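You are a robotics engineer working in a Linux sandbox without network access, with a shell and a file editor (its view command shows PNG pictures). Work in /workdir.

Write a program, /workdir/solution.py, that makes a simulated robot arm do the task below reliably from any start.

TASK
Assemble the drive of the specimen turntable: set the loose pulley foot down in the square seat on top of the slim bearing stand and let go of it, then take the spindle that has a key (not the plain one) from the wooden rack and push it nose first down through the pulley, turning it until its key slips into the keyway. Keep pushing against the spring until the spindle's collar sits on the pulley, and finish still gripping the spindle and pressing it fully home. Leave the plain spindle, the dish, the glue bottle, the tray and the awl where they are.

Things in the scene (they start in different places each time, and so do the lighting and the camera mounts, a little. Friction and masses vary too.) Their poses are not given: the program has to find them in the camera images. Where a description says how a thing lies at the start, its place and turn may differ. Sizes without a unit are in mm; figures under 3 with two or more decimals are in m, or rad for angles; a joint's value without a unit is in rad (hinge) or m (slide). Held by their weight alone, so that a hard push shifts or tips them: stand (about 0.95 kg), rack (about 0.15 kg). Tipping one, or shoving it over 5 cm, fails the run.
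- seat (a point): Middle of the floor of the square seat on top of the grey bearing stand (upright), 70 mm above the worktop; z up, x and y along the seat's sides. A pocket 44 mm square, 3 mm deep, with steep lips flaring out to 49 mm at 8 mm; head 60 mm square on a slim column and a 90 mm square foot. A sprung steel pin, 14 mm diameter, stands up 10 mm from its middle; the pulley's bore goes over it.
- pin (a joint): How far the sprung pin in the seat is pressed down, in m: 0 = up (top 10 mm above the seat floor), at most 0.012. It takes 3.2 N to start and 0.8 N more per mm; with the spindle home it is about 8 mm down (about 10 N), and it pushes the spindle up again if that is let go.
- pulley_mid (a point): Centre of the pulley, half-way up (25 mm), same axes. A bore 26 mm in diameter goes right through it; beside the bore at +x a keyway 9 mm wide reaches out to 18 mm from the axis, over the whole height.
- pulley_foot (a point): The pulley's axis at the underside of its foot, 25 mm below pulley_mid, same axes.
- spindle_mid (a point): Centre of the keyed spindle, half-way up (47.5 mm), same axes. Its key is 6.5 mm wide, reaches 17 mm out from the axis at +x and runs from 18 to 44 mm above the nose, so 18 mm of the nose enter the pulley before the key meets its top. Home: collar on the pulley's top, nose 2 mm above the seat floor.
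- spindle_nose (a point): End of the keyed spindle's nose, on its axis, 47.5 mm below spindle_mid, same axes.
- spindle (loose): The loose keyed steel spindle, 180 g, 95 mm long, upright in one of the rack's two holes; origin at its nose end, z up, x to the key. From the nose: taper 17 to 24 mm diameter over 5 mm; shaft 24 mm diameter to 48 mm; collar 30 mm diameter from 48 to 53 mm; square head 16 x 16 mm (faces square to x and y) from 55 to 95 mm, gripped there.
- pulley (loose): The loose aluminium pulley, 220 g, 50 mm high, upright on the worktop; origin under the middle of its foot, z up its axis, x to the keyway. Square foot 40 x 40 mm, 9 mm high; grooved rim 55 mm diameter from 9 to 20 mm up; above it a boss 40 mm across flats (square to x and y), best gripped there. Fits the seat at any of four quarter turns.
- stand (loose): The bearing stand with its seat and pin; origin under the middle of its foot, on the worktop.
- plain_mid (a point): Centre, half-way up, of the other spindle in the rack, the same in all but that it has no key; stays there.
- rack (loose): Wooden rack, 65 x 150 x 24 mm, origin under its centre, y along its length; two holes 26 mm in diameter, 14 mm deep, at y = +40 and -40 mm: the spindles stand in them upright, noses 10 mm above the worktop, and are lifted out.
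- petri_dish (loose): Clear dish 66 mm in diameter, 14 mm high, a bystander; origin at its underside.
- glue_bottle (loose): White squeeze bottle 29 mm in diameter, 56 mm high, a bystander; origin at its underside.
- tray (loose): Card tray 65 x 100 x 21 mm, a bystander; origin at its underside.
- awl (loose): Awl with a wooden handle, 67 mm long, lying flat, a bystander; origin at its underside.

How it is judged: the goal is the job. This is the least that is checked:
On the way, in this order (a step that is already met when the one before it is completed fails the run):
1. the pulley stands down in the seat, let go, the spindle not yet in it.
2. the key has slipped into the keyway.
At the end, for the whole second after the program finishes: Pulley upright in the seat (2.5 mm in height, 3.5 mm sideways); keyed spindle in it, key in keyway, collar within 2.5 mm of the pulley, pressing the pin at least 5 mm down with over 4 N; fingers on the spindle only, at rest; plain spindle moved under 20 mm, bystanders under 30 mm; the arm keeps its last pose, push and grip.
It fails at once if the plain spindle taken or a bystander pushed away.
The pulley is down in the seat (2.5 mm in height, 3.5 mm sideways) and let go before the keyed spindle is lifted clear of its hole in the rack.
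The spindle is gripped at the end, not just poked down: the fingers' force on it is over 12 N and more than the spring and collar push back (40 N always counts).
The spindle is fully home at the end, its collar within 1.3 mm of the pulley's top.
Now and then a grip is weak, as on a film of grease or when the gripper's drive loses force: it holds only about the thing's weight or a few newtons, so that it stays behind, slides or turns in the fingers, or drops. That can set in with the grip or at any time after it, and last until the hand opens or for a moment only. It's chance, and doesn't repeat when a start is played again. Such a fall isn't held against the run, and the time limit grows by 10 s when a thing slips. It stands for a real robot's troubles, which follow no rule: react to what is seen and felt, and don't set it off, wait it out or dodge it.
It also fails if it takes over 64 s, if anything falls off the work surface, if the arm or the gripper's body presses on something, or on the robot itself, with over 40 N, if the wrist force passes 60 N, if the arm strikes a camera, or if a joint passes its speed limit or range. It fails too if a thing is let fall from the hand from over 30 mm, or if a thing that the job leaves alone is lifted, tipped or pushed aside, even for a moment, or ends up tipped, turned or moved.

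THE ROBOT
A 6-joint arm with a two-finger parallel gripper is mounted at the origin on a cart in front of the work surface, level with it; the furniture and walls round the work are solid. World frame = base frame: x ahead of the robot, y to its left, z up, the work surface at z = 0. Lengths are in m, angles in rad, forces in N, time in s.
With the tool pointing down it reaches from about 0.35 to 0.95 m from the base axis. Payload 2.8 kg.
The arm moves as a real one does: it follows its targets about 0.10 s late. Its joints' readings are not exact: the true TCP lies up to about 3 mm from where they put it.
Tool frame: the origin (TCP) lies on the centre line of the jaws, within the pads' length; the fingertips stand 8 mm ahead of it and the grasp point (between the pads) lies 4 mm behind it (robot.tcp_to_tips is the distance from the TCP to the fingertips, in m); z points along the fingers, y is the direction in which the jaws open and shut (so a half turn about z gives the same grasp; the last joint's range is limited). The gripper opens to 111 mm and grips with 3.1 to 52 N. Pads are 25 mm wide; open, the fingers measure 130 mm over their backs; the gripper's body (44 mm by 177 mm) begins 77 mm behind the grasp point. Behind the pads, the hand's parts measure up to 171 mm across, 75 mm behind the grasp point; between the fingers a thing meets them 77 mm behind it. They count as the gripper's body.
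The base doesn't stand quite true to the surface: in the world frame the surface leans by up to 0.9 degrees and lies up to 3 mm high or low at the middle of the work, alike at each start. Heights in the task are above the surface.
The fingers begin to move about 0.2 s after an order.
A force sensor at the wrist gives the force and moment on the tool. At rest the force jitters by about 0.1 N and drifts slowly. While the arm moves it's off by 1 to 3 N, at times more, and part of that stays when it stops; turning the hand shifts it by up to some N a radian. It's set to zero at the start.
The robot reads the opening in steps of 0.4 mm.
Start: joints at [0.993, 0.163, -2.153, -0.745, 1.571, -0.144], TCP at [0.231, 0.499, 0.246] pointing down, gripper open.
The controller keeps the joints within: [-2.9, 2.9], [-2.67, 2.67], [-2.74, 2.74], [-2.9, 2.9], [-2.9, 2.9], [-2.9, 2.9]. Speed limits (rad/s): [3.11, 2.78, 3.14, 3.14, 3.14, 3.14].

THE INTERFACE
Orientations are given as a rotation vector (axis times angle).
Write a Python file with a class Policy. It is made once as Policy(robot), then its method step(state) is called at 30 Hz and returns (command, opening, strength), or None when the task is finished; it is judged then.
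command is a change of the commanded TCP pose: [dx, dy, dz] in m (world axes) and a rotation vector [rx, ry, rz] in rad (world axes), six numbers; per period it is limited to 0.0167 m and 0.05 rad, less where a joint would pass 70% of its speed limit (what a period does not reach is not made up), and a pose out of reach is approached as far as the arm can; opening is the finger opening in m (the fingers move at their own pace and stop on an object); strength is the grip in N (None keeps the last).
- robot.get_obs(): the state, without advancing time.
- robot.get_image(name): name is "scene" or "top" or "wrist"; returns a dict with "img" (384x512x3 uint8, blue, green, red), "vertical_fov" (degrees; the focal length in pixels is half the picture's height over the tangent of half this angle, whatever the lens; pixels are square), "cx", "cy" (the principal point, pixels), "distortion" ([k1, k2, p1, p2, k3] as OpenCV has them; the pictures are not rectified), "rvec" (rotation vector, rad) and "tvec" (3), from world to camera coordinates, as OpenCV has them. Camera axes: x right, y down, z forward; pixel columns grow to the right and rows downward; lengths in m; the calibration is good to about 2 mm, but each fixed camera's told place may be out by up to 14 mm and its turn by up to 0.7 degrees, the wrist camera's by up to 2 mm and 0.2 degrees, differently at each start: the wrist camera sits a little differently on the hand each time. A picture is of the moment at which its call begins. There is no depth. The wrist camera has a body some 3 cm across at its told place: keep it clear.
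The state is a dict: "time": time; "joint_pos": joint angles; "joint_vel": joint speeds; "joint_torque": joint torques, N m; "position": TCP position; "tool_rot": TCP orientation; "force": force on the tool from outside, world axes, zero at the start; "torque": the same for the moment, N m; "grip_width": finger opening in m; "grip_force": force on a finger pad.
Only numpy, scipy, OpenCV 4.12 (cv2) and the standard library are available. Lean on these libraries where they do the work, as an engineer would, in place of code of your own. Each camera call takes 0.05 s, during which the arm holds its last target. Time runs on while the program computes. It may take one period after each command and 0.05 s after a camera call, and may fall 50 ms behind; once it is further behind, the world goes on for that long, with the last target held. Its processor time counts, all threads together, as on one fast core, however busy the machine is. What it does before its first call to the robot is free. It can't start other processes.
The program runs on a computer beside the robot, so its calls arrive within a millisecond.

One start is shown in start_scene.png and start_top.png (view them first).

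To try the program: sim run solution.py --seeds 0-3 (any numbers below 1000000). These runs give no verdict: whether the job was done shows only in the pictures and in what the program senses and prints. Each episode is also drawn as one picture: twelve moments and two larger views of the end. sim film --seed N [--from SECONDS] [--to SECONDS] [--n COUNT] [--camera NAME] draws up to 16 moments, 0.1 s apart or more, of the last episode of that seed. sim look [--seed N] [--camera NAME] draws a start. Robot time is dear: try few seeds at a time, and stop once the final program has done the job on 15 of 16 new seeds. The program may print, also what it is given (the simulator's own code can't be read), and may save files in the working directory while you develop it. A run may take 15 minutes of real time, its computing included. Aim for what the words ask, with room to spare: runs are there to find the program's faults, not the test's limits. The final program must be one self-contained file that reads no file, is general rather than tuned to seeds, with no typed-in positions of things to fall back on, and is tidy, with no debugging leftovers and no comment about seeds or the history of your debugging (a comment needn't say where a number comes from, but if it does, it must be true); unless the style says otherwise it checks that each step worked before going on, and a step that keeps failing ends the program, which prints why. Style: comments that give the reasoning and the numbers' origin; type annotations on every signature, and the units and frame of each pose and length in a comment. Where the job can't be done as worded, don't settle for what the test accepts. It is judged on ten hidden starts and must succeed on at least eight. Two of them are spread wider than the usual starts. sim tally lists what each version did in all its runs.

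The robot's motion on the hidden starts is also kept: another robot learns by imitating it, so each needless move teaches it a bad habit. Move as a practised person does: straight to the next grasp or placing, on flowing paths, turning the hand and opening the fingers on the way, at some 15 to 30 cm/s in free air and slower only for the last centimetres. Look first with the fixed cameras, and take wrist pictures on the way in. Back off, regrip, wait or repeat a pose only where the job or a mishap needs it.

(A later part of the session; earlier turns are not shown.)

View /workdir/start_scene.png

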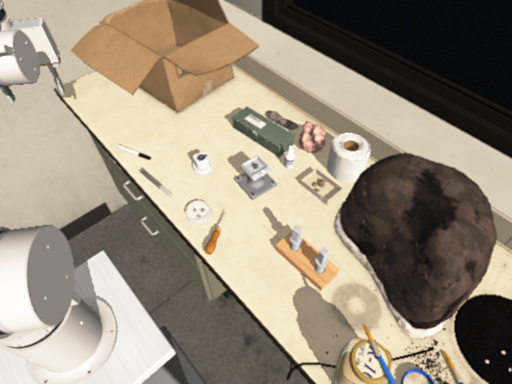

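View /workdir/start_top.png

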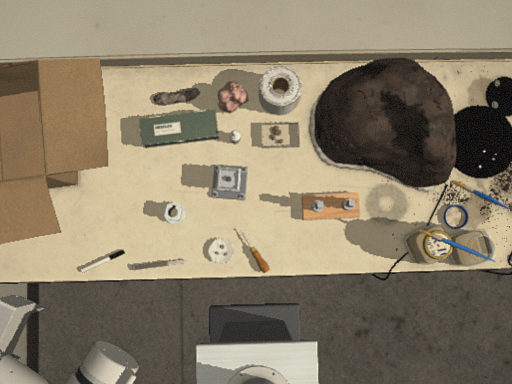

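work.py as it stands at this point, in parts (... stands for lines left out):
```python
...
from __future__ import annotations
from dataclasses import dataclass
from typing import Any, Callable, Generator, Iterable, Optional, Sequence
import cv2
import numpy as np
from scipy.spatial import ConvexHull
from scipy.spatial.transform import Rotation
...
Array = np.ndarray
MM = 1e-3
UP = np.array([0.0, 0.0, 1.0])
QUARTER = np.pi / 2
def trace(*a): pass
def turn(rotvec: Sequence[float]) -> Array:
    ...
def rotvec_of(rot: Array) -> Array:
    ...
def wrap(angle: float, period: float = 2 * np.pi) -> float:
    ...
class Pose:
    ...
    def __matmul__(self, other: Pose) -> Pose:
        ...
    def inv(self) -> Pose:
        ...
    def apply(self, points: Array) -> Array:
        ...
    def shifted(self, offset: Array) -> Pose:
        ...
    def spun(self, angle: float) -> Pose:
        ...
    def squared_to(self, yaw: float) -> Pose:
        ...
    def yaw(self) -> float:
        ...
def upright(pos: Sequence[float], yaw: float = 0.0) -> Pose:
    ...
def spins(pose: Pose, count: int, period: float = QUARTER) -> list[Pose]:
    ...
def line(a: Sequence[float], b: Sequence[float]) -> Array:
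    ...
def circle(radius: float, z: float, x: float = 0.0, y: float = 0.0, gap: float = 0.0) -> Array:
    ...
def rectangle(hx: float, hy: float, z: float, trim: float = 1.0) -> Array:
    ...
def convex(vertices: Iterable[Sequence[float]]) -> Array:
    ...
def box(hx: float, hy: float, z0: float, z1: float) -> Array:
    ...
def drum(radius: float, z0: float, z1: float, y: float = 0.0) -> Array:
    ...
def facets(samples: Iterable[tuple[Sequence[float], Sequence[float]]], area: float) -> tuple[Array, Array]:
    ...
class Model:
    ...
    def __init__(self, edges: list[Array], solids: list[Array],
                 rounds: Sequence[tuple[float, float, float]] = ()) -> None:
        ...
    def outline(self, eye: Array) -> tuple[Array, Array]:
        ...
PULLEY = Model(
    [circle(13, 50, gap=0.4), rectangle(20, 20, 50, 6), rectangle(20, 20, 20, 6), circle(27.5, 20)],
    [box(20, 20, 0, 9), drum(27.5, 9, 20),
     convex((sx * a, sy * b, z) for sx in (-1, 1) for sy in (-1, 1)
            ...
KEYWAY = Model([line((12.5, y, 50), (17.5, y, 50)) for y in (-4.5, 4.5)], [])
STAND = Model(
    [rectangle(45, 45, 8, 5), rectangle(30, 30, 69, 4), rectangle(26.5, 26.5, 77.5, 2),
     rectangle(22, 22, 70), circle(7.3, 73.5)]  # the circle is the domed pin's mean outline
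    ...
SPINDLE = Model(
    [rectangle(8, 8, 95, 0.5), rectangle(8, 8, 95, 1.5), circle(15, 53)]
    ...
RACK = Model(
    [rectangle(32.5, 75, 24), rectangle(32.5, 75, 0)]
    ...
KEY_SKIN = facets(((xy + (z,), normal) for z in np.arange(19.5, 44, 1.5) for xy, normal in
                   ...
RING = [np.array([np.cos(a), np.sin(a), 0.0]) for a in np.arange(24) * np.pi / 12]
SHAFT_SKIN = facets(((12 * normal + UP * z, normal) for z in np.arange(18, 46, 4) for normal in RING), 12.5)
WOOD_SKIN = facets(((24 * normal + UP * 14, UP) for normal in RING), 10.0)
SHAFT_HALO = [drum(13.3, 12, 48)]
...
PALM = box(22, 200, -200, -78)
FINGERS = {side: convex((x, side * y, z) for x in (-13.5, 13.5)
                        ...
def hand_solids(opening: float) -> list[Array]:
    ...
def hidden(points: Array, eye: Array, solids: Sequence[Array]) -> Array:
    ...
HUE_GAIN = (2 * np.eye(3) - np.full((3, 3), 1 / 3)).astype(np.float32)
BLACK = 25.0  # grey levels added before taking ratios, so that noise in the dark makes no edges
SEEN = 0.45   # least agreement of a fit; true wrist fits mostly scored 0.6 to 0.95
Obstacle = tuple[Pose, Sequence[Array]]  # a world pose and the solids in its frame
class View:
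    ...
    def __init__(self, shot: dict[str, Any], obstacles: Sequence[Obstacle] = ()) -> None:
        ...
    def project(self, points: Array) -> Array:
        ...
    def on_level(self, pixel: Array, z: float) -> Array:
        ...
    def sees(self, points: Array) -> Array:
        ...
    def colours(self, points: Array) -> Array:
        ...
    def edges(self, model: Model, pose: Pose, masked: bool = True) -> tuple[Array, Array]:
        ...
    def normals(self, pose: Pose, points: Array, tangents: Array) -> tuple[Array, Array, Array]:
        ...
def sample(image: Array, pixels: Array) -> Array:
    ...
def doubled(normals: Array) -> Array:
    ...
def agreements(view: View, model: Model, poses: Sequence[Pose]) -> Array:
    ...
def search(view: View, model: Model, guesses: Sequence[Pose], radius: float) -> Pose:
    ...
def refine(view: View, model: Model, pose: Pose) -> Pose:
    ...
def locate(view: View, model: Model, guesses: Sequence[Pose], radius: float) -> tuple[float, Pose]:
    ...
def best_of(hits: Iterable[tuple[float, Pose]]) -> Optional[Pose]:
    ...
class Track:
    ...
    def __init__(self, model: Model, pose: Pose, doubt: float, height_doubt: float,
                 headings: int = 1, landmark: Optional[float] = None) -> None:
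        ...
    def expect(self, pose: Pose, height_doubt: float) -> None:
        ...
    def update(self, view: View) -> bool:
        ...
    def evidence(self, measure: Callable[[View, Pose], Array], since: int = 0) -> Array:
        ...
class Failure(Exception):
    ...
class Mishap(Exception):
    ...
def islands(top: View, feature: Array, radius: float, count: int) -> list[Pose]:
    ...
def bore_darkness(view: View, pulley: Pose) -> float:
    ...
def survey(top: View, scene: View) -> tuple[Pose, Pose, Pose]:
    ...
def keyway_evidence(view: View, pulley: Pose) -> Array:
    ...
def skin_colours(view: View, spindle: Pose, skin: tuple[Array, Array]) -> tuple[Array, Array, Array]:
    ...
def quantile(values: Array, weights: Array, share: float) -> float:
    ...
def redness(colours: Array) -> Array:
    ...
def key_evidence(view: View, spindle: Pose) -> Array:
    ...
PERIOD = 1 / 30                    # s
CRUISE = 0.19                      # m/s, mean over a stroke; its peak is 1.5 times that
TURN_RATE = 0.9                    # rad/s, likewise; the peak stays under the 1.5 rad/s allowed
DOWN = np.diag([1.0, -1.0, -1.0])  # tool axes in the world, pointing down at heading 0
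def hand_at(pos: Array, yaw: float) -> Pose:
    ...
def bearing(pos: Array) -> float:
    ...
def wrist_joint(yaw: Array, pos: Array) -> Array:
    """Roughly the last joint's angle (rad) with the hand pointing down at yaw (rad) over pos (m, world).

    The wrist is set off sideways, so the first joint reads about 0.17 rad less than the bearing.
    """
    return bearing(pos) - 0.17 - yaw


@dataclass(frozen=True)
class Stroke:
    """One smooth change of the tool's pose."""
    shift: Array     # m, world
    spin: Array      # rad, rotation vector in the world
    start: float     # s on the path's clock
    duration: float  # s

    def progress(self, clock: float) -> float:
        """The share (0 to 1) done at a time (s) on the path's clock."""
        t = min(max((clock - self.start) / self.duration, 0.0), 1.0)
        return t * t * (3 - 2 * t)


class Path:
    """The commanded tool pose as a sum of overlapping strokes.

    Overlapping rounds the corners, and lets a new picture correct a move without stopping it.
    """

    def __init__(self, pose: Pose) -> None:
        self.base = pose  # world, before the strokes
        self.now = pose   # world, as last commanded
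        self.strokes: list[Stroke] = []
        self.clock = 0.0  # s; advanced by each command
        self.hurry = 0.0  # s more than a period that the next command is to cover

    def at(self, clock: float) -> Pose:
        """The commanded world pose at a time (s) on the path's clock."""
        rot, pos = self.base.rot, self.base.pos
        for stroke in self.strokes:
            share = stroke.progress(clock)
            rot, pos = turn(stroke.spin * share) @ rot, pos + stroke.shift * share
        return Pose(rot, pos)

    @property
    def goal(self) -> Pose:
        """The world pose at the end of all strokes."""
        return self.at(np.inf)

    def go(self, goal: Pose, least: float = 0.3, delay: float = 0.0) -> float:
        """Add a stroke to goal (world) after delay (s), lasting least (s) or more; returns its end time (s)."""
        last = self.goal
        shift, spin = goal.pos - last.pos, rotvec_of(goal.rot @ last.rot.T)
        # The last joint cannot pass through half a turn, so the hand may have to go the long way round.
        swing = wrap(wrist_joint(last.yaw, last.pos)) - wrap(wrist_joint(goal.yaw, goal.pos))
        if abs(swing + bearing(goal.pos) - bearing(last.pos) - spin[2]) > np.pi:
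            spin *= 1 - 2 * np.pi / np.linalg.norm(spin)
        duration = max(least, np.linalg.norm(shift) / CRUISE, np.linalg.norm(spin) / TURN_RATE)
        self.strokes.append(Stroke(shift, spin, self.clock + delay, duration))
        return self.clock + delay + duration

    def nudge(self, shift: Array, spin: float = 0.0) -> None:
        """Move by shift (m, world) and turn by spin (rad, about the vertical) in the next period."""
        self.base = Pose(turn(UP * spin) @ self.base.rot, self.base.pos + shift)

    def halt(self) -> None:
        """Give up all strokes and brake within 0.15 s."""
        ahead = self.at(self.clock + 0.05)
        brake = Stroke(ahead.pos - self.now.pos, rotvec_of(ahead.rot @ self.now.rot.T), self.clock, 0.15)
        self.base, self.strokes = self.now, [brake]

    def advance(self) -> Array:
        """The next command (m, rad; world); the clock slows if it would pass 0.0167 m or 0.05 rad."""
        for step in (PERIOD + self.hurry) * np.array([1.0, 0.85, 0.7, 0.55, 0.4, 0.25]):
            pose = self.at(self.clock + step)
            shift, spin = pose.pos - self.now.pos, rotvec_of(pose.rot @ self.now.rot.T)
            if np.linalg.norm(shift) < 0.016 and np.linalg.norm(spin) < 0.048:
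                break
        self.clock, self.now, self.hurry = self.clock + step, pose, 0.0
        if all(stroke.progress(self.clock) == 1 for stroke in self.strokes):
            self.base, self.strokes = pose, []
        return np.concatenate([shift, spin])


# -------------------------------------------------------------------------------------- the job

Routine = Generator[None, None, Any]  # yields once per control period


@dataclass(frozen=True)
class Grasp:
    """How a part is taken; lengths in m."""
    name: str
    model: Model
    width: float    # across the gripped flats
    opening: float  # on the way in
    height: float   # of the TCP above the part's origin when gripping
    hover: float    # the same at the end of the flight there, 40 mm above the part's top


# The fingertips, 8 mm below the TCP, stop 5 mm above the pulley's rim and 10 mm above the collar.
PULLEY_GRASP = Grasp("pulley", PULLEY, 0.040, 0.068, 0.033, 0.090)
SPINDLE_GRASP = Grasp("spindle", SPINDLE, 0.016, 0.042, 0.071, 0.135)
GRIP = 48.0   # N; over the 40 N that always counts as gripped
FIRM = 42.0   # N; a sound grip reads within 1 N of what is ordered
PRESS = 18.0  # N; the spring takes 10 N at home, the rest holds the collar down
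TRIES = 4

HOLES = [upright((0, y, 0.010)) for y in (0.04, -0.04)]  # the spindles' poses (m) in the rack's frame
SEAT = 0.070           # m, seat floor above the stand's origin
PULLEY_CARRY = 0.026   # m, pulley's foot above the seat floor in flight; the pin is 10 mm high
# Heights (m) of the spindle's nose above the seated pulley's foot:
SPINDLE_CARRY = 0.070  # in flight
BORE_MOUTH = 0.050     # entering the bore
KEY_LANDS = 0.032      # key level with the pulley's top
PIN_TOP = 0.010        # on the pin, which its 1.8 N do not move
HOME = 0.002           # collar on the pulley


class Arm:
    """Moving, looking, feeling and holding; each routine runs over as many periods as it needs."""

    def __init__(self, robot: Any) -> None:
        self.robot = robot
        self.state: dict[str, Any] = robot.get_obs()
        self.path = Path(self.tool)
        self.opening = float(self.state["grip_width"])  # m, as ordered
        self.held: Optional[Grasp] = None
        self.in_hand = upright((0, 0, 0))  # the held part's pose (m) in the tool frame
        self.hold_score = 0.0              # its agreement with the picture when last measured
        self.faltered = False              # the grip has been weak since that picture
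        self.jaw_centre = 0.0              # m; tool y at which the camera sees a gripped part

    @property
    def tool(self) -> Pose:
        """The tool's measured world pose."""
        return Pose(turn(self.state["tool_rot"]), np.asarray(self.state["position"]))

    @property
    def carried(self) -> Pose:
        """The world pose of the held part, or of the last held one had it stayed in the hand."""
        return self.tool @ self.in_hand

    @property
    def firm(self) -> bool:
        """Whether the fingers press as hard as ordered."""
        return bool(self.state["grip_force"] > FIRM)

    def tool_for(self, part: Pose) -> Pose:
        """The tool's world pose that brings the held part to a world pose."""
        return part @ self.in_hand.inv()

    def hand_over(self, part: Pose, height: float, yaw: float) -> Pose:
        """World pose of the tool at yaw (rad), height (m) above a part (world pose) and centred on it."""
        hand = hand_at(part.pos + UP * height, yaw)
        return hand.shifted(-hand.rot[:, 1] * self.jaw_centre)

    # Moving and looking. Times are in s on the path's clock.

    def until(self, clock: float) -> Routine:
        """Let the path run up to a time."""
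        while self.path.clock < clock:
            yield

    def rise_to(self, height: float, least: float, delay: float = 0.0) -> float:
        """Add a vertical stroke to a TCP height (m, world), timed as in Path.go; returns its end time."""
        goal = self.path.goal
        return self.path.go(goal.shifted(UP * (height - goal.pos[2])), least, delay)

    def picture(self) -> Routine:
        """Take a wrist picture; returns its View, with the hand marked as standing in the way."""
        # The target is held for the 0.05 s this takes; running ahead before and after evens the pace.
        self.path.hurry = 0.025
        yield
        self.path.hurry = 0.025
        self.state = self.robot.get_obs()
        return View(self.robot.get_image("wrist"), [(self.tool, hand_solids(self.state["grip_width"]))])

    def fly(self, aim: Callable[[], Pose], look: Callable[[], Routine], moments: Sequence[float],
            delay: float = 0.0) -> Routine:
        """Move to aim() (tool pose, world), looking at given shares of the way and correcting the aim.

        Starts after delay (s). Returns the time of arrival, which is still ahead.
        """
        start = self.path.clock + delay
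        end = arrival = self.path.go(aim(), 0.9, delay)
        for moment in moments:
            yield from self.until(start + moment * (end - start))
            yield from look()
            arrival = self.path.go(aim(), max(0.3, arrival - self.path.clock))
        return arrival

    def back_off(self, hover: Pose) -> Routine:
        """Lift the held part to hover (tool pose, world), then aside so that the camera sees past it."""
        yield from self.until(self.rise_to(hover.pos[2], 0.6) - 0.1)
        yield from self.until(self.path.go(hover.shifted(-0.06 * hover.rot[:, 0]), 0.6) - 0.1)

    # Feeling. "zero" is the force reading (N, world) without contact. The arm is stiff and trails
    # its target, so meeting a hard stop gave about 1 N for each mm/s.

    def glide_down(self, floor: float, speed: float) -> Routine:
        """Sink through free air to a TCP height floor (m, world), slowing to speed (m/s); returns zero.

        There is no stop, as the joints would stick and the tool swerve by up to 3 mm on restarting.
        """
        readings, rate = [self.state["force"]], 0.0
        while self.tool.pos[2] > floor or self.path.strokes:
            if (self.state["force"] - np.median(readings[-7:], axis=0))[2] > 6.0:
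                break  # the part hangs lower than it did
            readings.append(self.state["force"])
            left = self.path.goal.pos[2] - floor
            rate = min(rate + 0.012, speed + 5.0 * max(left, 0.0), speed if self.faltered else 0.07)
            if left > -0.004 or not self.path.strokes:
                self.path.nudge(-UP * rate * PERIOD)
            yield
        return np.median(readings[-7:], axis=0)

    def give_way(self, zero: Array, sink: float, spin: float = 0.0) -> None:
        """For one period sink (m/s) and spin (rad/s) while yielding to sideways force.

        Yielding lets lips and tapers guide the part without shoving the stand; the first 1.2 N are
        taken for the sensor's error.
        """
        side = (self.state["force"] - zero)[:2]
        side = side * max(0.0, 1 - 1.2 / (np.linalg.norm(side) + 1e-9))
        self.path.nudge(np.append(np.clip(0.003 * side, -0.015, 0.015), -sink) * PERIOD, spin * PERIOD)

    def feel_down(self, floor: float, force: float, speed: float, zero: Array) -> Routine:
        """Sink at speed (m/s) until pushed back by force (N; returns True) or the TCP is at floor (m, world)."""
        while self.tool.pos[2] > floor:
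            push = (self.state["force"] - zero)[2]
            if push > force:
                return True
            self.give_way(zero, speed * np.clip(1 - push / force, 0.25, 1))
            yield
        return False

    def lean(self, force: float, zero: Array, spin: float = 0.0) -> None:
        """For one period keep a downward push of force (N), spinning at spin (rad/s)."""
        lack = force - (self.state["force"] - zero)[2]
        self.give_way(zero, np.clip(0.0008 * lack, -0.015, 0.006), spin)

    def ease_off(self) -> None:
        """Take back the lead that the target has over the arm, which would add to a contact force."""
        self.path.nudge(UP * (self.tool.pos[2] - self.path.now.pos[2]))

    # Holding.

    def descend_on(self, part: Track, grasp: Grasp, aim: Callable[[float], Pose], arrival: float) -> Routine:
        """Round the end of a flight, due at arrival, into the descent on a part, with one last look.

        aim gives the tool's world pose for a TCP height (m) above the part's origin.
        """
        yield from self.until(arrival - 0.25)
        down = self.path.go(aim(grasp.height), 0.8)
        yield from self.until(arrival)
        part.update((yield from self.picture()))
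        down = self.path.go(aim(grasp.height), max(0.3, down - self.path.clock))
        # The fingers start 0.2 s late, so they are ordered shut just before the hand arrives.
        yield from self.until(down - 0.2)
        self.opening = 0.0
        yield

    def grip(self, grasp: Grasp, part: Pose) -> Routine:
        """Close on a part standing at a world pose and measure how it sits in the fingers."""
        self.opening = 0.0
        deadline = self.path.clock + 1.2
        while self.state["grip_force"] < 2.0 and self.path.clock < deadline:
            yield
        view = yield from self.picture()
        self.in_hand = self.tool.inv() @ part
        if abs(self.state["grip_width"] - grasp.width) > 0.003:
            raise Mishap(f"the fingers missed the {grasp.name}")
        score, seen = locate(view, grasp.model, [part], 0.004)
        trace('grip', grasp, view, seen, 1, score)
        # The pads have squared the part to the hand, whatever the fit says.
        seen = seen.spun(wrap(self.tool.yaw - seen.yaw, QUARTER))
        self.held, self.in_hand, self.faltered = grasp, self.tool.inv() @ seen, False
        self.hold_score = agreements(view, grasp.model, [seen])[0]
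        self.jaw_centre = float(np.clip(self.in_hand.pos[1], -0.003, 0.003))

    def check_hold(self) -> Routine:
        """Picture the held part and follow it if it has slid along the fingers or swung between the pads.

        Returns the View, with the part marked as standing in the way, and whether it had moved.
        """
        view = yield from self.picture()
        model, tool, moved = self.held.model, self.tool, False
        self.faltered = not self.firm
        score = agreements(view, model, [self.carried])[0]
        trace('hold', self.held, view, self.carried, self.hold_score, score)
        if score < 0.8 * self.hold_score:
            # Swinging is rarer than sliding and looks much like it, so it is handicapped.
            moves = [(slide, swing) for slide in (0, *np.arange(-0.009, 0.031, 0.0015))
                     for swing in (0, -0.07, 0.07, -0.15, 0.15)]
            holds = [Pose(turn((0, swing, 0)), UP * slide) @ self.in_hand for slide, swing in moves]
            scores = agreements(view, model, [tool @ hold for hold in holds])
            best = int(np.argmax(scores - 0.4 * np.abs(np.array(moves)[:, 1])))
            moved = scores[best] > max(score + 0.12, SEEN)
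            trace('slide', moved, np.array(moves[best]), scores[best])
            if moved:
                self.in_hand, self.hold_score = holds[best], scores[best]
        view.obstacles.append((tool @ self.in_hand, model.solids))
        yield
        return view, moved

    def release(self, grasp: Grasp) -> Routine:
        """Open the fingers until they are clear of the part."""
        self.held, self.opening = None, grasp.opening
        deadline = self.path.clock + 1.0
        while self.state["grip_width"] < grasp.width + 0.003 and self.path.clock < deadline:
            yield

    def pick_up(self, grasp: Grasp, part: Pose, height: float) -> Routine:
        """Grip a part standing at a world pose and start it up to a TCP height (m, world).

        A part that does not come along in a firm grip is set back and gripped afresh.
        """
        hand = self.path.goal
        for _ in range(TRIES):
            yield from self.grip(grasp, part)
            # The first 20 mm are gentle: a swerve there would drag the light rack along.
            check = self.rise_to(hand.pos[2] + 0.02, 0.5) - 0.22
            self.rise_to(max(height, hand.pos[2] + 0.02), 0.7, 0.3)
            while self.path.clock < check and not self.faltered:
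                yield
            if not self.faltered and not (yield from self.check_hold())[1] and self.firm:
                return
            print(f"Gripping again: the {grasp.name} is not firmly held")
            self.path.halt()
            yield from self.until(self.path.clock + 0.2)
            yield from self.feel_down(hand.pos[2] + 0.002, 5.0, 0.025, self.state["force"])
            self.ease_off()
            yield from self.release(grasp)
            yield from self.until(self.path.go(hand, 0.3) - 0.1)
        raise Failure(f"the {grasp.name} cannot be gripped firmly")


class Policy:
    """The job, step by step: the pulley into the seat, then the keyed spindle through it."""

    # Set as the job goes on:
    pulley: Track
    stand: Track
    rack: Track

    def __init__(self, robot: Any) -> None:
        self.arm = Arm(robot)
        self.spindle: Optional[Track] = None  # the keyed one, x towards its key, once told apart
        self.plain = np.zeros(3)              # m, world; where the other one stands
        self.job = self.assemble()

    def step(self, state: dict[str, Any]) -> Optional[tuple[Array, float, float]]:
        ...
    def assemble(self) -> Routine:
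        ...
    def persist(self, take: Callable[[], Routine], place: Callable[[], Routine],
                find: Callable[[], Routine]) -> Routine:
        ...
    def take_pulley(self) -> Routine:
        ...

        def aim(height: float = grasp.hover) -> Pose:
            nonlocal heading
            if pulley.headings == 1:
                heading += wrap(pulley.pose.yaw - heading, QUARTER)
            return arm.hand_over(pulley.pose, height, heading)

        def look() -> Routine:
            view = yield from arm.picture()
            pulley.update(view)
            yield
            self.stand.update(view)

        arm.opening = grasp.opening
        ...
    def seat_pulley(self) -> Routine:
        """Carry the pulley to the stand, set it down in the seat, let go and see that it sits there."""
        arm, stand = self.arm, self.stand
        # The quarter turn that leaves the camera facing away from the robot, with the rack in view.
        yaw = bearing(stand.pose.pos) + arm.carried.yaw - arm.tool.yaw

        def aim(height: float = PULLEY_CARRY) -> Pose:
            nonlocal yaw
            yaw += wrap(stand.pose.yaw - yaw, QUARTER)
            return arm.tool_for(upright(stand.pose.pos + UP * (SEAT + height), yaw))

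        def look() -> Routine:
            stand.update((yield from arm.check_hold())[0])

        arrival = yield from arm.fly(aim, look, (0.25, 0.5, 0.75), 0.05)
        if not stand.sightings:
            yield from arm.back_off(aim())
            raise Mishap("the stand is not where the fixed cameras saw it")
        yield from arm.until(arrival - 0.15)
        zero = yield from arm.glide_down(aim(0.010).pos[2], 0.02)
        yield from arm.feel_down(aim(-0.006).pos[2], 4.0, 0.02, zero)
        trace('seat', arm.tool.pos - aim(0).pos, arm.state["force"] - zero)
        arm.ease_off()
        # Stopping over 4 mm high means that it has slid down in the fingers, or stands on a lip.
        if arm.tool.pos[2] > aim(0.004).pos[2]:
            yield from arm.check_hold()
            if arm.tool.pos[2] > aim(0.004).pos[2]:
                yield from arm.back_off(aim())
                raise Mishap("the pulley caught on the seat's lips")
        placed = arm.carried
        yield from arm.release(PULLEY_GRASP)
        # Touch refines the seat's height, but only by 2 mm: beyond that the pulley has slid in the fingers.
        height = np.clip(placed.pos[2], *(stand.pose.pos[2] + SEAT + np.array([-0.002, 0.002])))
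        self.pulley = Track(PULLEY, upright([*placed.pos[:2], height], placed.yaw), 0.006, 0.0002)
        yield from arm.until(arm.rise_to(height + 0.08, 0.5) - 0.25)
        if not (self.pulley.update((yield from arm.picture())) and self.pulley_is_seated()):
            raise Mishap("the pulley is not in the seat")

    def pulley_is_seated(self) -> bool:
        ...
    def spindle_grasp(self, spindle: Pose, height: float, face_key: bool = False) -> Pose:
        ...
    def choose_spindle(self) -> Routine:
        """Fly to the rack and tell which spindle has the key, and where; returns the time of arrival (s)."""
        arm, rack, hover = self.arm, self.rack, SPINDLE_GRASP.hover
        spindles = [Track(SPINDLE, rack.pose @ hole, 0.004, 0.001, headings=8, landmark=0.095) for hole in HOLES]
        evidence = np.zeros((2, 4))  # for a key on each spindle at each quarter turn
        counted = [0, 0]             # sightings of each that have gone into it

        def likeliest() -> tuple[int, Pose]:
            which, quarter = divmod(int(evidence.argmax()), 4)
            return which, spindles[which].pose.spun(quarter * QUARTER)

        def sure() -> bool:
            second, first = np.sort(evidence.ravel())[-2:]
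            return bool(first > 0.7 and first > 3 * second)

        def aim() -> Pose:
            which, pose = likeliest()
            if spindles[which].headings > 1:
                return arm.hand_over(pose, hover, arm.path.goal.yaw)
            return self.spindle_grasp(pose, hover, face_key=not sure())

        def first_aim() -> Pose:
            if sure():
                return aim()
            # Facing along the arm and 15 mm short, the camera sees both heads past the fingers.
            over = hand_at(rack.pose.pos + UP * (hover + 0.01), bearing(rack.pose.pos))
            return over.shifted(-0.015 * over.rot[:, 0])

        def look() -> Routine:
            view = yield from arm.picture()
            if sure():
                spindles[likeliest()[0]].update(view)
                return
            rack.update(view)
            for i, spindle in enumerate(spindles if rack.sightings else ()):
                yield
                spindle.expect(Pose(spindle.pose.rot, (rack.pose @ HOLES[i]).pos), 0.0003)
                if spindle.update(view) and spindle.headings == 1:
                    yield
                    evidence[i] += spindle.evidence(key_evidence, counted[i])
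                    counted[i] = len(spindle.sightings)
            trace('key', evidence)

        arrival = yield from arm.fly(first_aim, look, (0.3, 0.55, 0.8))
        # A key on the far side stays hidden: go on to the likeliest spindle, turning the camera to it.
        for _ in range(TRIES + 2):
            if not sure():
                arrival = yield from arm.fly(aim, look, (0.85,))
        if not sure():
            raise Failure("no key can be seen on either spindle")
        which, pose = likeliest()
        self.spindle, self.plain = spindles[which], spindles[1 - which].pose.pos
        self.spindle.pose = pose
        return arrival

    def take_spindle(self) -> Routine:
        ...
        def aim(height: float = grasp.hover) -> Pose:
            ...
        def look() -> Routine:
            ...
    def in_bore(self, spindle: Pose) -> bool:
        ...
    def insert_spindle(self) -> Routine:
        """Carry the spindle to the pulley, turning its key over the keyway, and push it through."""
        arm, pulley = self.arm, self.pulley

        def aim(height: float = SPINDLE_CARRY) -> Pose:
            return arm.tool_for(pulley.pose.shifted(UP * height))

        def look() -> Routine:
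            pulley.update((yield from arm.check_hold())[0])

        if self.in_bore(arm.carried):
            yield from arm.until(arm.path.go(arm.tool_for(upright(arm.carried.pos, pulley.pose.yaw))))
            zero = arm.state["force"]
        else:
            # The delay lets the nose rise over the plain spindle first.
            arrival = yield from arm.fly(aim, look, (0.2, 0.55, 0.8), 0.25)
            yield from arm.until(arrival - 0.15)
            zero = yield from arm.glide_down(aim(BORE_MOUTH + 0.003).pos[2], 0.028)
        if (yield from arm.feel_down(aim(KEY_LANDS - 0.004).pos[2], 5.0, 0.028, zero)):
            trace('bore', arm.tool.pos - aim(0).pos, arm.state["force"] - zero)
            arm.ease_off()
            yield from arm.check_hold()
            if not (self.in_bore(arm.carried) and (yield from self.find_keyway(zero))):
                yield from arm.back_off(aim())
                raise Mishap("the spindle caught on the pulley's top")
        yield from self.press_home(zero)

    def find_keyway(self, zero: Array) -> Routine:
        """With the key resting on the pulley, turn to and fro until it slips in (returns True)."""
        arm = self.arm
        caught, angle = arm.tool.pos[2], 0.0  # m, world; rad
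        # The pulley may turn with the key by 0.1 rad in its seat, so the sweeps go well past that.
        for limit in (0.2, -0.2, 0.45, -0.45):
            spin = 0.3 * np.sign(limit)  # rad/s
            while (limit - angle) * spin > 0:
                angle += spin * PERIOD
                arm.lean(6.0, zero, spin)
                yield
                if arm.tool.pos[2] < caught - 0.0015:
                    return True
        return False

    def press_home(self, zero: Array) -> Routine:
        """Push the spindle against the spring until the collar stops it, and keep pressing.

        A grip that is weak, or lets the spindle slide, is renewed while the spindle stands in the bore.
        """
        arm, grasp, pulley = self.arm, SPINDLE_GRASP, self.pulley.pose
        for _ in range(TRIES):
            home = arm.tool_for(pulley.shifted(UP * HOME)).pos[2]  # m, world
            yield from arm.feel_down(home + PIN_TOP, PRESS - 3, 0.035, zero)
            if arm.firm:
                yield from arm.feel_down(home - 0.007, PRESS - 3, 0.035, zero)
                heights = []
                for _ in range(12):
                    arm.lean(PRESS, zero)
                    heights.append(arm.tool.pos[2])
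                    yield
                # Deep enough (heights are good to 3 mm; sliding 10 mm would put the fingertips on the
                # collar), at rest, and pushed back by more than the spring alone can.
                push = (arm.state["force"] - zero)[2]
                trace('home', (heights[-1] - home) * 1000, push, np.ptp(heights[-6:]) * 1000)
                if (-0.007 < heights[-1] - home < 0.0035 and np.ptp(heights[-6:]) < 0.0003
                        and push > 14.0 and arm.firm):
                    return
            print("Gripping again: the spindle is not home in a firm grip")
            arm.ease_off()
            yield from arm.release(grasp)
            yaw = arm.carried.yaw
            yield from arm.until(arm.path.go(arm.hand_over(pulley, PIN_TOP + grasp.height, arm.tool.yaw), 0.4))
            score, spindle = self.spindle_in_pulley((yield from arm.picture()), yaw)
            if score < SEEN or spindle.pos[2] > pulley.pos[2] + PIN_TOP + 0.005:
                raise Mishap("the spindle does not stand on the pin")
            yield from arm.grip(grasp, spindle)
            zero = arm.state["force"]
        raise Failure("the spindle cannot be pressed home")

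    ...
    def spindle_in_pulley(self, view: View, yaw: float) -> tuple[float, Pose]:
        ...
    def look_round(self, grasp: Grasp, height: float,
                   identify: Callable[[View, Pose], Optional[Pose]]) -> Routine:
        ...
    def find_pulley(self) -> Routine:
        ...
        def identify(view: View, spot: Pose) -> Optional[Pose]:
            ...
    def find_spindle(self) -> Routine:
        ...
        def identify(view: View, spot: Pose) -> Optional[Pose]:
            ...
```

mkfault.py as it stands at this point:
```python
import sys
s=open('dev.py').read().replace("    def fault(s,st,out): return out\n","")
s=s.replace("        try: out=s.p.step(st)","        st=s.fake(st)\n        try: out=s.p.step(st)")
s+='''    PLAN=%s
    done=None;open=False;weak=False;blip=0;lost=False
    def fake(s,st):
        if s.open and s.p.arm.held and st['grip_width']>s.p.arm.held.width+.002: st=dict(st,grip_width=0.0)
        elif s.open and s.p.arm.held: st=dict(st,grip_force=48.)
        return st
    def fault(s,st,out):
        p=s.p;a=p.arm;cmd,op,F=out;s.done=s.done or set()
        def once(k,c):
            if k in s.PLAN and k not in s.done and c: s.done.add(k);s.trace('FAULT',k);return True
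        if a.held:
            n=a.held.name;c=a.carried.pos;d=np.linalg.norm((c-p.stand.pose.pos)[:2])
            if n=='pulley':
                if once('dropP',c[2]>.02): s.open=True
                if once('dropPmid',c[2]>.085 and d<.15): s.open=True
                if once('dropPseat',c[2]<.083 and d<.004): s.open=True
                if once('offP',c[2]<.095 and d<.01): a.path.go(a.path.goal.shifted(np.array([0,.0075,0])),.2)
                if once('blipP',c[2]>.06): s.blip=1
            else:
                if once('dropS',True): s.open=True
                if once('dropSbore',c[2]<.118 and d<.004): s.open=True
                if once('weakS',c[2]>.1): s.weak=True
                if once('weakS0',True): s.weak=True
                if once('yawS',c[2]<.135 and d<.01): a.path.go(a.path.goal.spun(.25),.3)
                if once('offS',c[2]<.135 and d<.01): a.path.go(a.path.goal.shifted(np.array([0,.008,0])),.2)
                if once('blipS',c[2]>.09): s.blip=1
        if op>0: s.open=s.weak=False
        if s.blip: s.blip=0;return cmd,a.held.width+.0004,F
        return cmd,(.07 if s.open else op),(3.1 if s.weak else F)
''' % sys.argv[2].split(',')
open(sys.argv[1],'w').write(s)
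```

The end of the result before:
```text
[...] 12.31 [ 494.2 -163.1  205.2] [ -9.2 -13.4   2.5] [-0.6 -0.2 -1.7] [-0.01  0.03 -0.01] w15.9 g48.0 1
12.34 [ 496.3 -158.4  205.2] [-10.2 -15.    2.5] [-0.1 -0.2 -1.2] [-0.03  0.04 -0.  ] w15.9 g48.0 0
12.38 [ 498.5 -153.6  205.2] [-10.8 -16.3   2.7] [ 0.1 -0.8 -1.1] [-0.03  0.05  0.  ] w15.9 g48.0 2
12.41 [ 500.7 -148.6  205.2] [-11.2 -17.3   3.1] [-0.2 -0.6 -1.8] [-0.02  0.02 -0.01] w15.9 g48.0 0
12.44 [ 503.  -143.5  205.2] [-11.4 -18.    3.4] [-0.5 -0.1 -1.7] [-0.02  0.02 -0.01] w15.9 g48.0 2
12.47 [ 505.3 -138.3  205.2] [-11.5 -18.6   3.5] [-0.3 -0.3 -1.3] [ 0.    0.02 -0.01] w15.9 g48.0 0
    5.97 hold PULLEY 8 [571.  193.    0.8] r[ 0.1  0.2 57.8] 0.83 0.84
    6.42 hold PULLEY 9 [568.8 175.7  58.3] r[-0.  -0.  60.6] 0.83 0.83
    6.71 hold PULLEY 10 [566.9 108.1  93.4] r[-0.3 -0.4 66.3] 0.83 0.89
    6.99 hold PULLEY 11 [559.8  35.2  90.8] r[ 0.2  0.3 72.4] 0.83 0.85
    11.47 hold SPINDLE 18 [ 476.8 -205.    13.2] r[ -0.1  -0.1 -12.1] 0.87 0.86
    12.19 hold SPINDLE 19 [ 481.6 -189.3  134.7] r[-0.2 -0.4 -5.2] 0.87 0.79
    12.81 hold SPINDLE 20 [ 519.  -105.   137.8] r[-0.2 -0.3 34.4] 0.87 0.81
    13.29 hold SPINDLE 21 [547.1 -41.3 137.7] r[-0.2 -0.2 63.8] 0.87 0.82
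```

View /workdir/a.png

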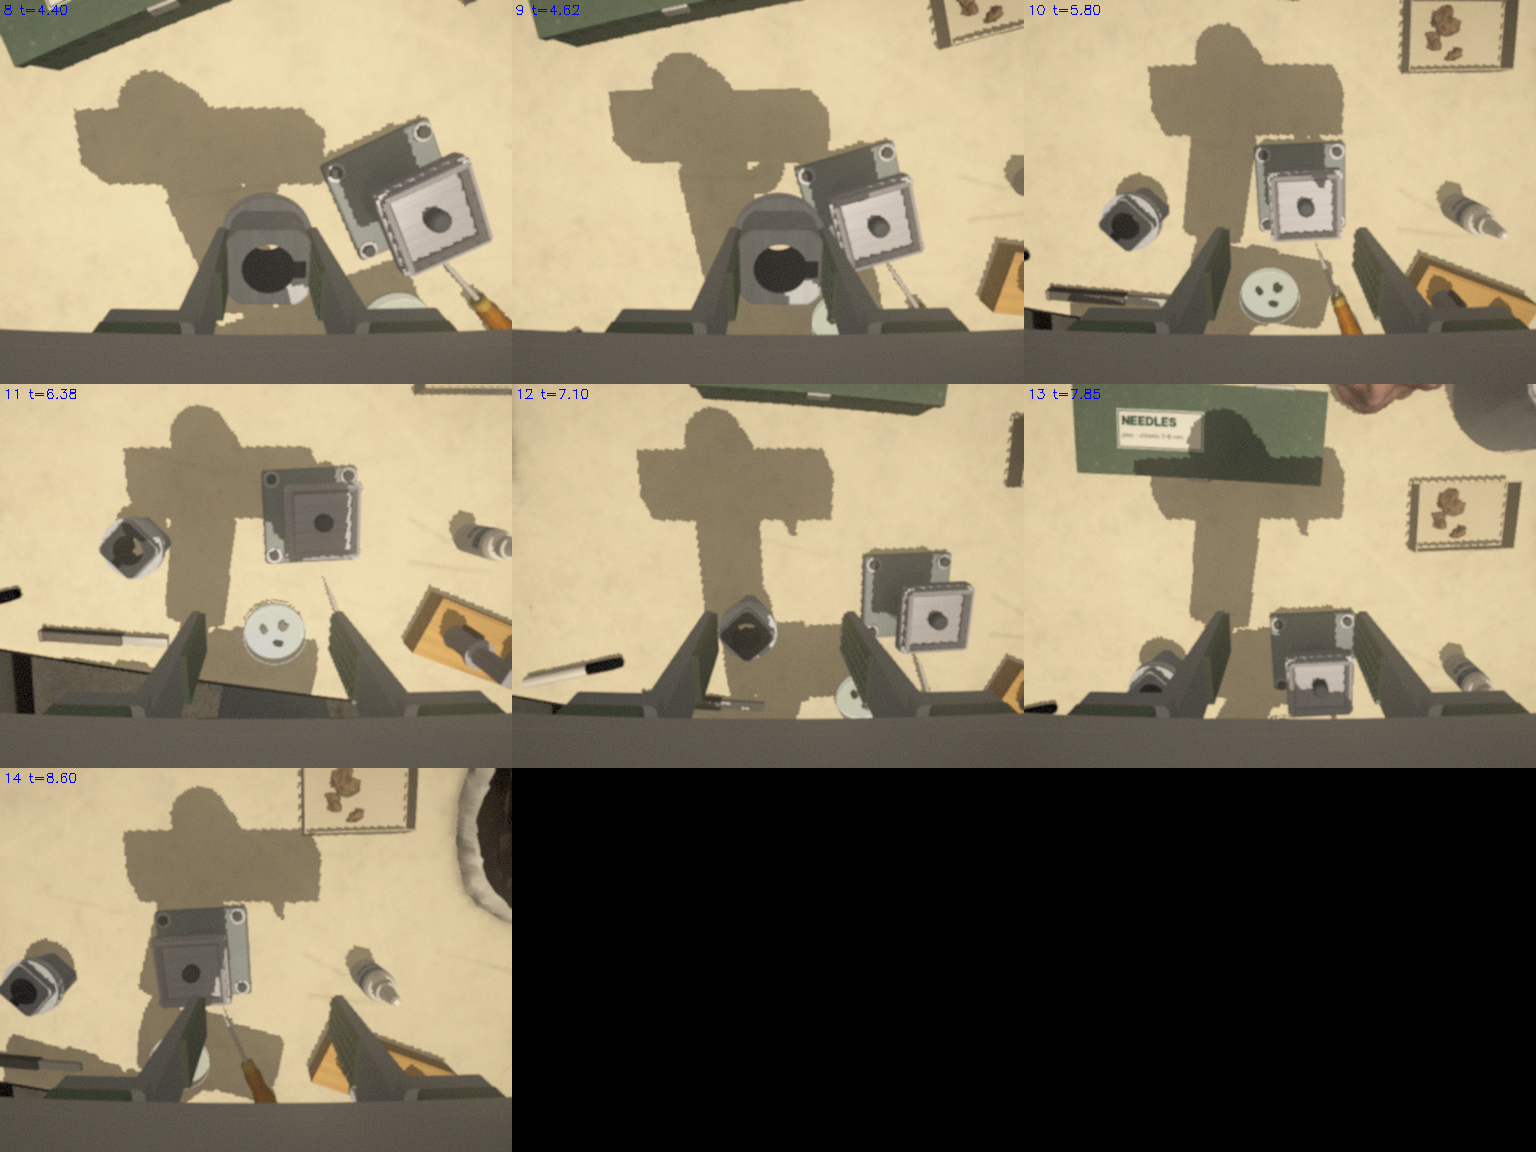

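```bash
cd /workdir; python3 - <<'E'
s=open('/workdir/work.py').read()
def rep(a,b):
    global s
    assert a in s,a
    s=s.replace(a,b)
def cut(a,b,new):
    global s
    i=s.index(a);j=s.index(b,i) if b else len(s);s=s[:i]+new+s[j:]
rep('''    def back_off(self''','''    def carry(self, aim: Callable[[], Pose], target: Track, moments: Sequence[float], delay: float) -> Routine:
        """Fly the held part as in fly(), watching both it and its target; ends just short of arriving."""
        def look() -> Routine:
            target.update((yield from self.check_hold())[0])

        arrival = yield from self.fly(aim, look, moments, delay)
        yield from self.until(arrival - 0.15)
        if self.faltered:
            yield from look()
            yield from self.until(self.path.go(aim()) - 0.15)

    def back_off(self''')
rep('''        def look() -> Routine:
            stand.update((yield from arm.check_hold())[0])

        arrival = yield from arm.fly(aim, look, (0.25, 0.5, 0.75), 0.05)
''','''        yield from arm.carry(aim, stand, (0.25, 0.5, 0.75), 0.05)
''')
rep('''        yield from arm.until(arrival - 0.15)
        zero = yield from arm.glide_down(aim(0.010)''','''        zero = yield from arm.glide_down(aim(0.010)''')
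rep('''        """For one period keep a downward push of force (N), spinning at spin (rad/s)."""
        lack = force - (self.state["force"] - zero)[2]
        self.give_way(zero, np.clip(0.0008 * lack, -0.015, 0.006), spin)''','''        """For one period keep a downward push of force (N) to 1.4 times that, spinning at spin (rad/s).

        The band keeps the arm from hunting against its joints' friction.
        """
        push = (self.state["force"] - zero)[2]
        lack = np.clip(push, force, 1.4 * force) - push
        self.give_way(zero, np.clip(0.001 * lack, -0.008, 0.006), spin)''')
cut('''        def look() -> Routine:
            pulley.update((yield from arm.check_hold())[0])''','    def find_keyway','''        if self.in_bore(arm.carried):
            yield from arm.until(arm.path.go(arm.tool_for(upright(arm.carried.pos, pulley.pose.yaw))))
            zero, speed = arm.state["force"], CREEP
        else:
            # The delay lets the nose rise over the plain spindle first.
            yield from arm.carry(aim, pulley, (0.2, 0.55, 0.8), 0.25)
            speed = 0.03
            zero = yield from arm.glide_down(aim(BORE_MOUTH + 0.003).pos[2], speed)
        if (yield from arm.feel_down(aim(KEY_LANDS - 0.004).pos[2], 5.0, speed, zero)):
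            trace('bore', arm.tool.pos - aim(0).pos, arm.state["force"] - zero)
            arm.ease_off()
            yield from arm.check_hold()
            if not (self.in_bore(arm.carried) and (yield from self.find_keyway(zero))):
                yield from arm.back_off(aim())
                raise Mishap("the spindle caught on the pulley's top")
        yield from self.press_home(zero, speed)

''')
cut("    def press_home(",None,'''    def press_home(self, zero: Array, speed: float) -> Routine:
        """Push the spindle at speed (m/s) against the spring until the collar stops it, and keep pressing.

        A grip that is weak, or lets the spindle slide, is renewed while the spindle stands on the pin.
        """
        arm, grasp, pulley = self.arm, SPINDLE_GRASP, self.pulley.pose
        for _ in range(TRIES):
            home = arm.tool_for(pulley.shifted(UP * HOME)).pos[2]  # m, world; good to about 3 mm
            yield from arm.feel_down(home + PIN_TOP, HELD_HOME, speed, zero)
            # Only sliding gets the hand 7 mm further; at 10 mm the fingertips would poke the collar.
            if arm.firm and (yield from arm.feel_down(home - 0.007, HELD_HOME, speed, zero)):
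                if (yield from self.settle(zero, home)):
                    return
            print("Gripping again: the spindle is not home in a firm grip")
            arm.ease_off()
            yield from arm.release(grasp)
            yaw = arm.carried.yaw
            yield from arm.until(arm.path.go(arm.hand_over(pulley, PIN_TOP + grasp.height, arm.tool.yaw), 0.4))
            score, spindle = self.spindle_in_pulley((yield from arm.picture()), yaw)
            if score < SEEN or spindle.pos[2] > pulley.pos[2] + PIN_TOP + 0.005:
                raise Mishap("the spindle does not stand on the pin")
            yield from arm.grip(grasp, spindle)
            zero, speed = arm.state["force"], CREEP
        raise Failure("the spindle cannot be pressed home")

    def settle(self, zero: Array, home: float) -> Routine:
        """Lean on the spindle; True once it has rested 0.25 s, pressed and gripped, at TCP height home (m, world)."""
        arm = self.arm
        heights, pushes = [], []
        while len(heights) < 45 and arm.firm and arm.tool.pos[2] > home - 0.007:
            heights.append(arm.tool.pos[2])
            pushes.append((arm.state["force"] - zero)[2])
            if (len(heights) >= 8 and np.ptp(heights[-8:]) < 0.0002 and np.ptp(pushes[-8:]) < 2.5
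                    and pushes[-1] > PRESS - 1):
                trace('home', (heights[-1] - home) * 1000, pushes[-1], len(heights))
                return heights[-1] < home + 0.0035
            arm.lean(PRESS, zero)
            yield
        return False

    # Finding a part that was lost.

    def stand_clear(self, height: float) -> Routine:
        """Open the fingers, then rise to a TCP height (m, world) to look from."""
        arm = self.arm
        arm.opening = PULLEY_GRASP.opening
        yield from arm.until(arm.rise_to(max(arm.path.goal.pos[2], height), 0.6, 0.3))

    def find_pulley(self) -> Routine:
        """Look for the pulley standing on the worktop or on the stand; True if it is in the seat."""
        arm, stand = self.arm, self.stand.pose
        yield from self.stand_clear(0.16)
        lookout = arm.path.goal
        for dx, dy in ((0, 0), (0, 0.1), (-0.07, 0), (0, -0.1)):  # m, world
            if dx or dy:
                yield from arm.until(arm.path.go(lookout.shifted(np.array([dx, dy, 0])), 0.5))
            view = yield from arm.picture()
            below = upright([*arm.tool.pos[:2], stand.pos[2]])
            hits = [locate(view, PULLEY, spins(below, 8), 0.1),
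                    locate(view, PULLEY, spins(stand.shifted(UP * SEAT), 8), 0.015)]
            trace('find', *[x for hit in hits for x in hit + (bore_darkness(view, hit[1]),)])
            # Upside down or on its side it shares some edges with the model, so the bar is higher here.
            pose = best_of(hit for hit in hits if hit[0] > 0.55 and bore_darkness(view, hit[1]) > 0.15)
            if pose:
                self.pulley = Track(PULLEY, pose.spun(QUARTER * keyway_evidence(view, pose).argmax()), 0.008, 0.001)
                return self.pulley_is_seated()
        raise Failure("the pulley is lost or has fallen over")

    def spindle_in_pulley(self, view: View, yaw: float) -> tuple[float, Pose]:
        """(agreement, world pose) of a loose spindle on the pin, or on its key with that near yaw (rad)."""
        on_pin, low = locate(view, SPINDLE, [self.pulley.pose.shifted(UP * PIN_TOP)], 0.003)
        on_key, high = locate(view, SPINDLE, spins(self.pulley.pose.shifted(UP * KEY_LANDS), 8), 0.003)
        trace('inpulley', on_pin, low, on_key, high)
        return (on_pin, low) if on_pin >= on_key else (on_key, high.squared_to(yaw))

    def find_spindle(self) -> Routine:
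        """Look for the keyed spindle where it can stand by itself: in its hole or in the pulley."""
        arm, hole = self.arm, self.spindle_hole
        yaw = arm.carried.yaw  # a spindle that drops into a hole hardly turns
        at_rack = np.linalg.norm((arm.tool.pos - hole.pos)[:2]) < np.linalg.norm((arm.tool.pos - self.pulley.pose.pos)[:2])
        lowest = hole.pos[2] if at_rack else self.pulley.pose.pos[2] + KEY_LANDS
        yield from self.stand_clear(lowest + SPINDLE_GRASP.hover)
        view = yield from arm.picture()
        if at_rack:
            score, pose = locate(view, SPINDLE, spins(hole, 8), 0.006)
            pose = pose.squared_to(yaw)
        else:
            score, pose = self.spindle_in_pulley(view, yaw)
        trace('find', score, pose)
        if score < 0.5:
            raise Failure("the spindle is lost or has fallen over")
        self.spindle = Track(SPINDLE, pose, 0.006, 0.0003, landmark=0.095)
        return False
''')
rep("        self.plain = np.zeros(3)              # m, world; where the other one stands\n","")
rep("    rack: Track\n\n","    rack: Track\n    spindle_hole: Pose  # world; where the keyed spindle stood in the rack\n\n")
rep("        self.spindle, self.plain = spindles[which], spindles[1 - which].pose.pos\n        self.spindle.pose = pose\n","        self.spindle = spindles[which]\n        self.spindle.pose = self.spindle_hole = pose\n")
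rep("PRESS = 18.0  # N; the spring takes 10 N at home, the rest holds the collar down\nTRIES = 4","HELD_HOME = 14.0  # N; more than the spring's 10 N at home, so the collar must be down\nPRESS = 18.0  # N; kept up at the end\nCREEP = 0.012  # m/s; from rest the joints stick, and a faster target would then make the arm jump\nTRIES = 4")
cut("GRIP = 48.0","TRIES = 4",'''GRIP = 48.0       # N; over the 40 N that always counts as gripped
FIRM = 42.0       # N; a sound grip reads within 1 N of what is ordered
HELD_HOME = 14.0  # N; more than the spring's 10 N at home, so the collar must be down
PRESS = 18.0      # N; kept up at the end
CREEP = 0.012     # m/s; from rest the joints stick, and a faster target would make the arm jump
''')
rep("        lowest = hole.pos[2] if at_rack else self.pulley.pose.pos[2] + KEY_LANDS\n        yield from self.stand_clear(lowest +","        nose = hole.pos[2] if at_rack else self.pulley.pose.pos[2] + KEY_LANDS  # m, world; at its highest\n        yield from self.stand_clear(nose +")
rep("        at_rack = np.linalg.norm((arm.tool.pos - hole.pos)[:2]) < np.linalg.norm((arm.tool.pos - self.pulley.pose.pos)[:2])","        at_rack = np.linalg.norm((arm.tool.pos - hole.pos)[:2]) < 0.08")
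open('/workdir/work.py','w').write(s)
E
sed -i 's/if s.blip: s.blip=0;return cmd,a.held.width+.0004,F/if s.blip: s.blip=(s.blip+1)%3;return cmd,a.held.width+.0008,F/' mkfault.py
python3 mkfault.py f1.py dropP,yawS,weakS;  python3 mkfault.py f4.py blipP,blipS
for a in "f1.py 14" "f4.py 6"; do set -- $a; sim run $1 --seeds $2 > o_$2.txt; grep -v "track\|hold \|keyway" o_$2.txt | cut -c1-260; done
cat > t8.py <<'E'
import pickle,cv2,numpy as np
d=pickle.load(open('data/start0.pkl','rb'))
cv2.imwrite('a.png',np.hstack([cv2.resize(d['top']['img'][40:280,0:200],None,fx=3,fy=3,interpolation=cv2.INTER_CUBIC),cv2.resize(d['scene']['img'][0:240,40:300],None,fx=3,fy=3,interpolation=cv2.INTER_CUBIC)]))
E
python3 t8.py
```

View /workdir/a.png

```text
seed 14: ran (9.19 s, 0.12 s of it while the program computed)
  peaks (forces smoothed over 0.04 s; joint_speed as a share of its limit): {'wrist_N': 3.17, 'joint_speed': 0.44}
  printed:
    Trying again: the pulley slipped out of the fingers
    Giving up: the pulley is lost or has fallen over
    log 2715
    0.00 votes [1.8  0.74 0.61]
    3.66 grip PULLEY 6 [536.3 160.9  -2.3] r[  -0.    -0.  -108.6] 1 0.75
    4.58 FAULT dropPmid
    5.79 find 0.30 [410.3  67.6  -1.3] r[ 0.   0.  30.3] 0.00 0.42 [536.9  56.2  68.7] r[ 0.   0.  11.9] 0.08
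    6.41 find 0.40 [503.1 155.1  -1.3] r[ 0.   0.  34.1] 0.00 0.45 [536.7  73.3  68.7] r[ 0.   0.  16.1] 0.06
    7.12 find 0.26 [405.5  67.4  -1.3] r[ 0.   0.  69.3] 0.00 0.47 [523.2  56.8  68.7] r[ 0.   0.  12.2] 0.18
    7.84 find 0.34 [ 450.9 -104.2   -1.3] r[ 0.   0.  78.5] 0.27 0.37 [534.6  41.9  68.7] r[ 0.   0.  11.9] 0.27
seed 14 drawn, picture: /workdir/pics/film_34_14.png
1 run
seed 6: ran (16.48 s, 0.13 s of it while the program computed)
  peaks (forces smoothed over 0.04 s; joint_speed as a share of its limit): {'wrist_N': 23.99, 'joint_speed': 0.33}
  printed:
    log d66f
    0.00 votes [1.89 0.84 0.73]
    2.97 grip PULLEY 6 [465.4 334.7  -1.1] r[  -0.    -0.  -157.2] 1 0.93
    3.73 FAULT blipP
    6.35 seat [ 0.0005  0.0003 -0.    ] [-2.63  0.5  14.55]
    6.92 seated [ 2.   0.3 70. ] r[  -0.   -0. -180.]
    7.52 key [[-1.  -0.1  0.   0. ] [ 0.   0.   0.   0. ]]
    7.87 key [[-2.   -1.73  0.   -0.26] [ 1.   -1.53  0.   -1.13]]
    9.23 grip SPINDLE 16 [ 387.8 -323.1    9.2] r[ 0.  0. 36.] 1 0.85
    10.07 FAULT blipS
    10.50 slide True [0.0045 0.    ] 0.86
    15.18 home 1.29 20.64 10
seed 6 drawn, picture: /workdir/pics/film_35_6.png
1 run
Traceback (most recent call last):
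  File "/workdir/mkfault.py", line 4, in <module>
    s+='''    PLAN=%s
       ~~~~~~~~~~~~~~
TypeError: not enough arguments for format string
Traceback (most recent call last):
  File "/workdir/mkfault.py", line 4, in <module>
    s+='''    PLAN=%s
       ~~~~~~~~~~~~~~
TypeError: not enough arguments for format string
```

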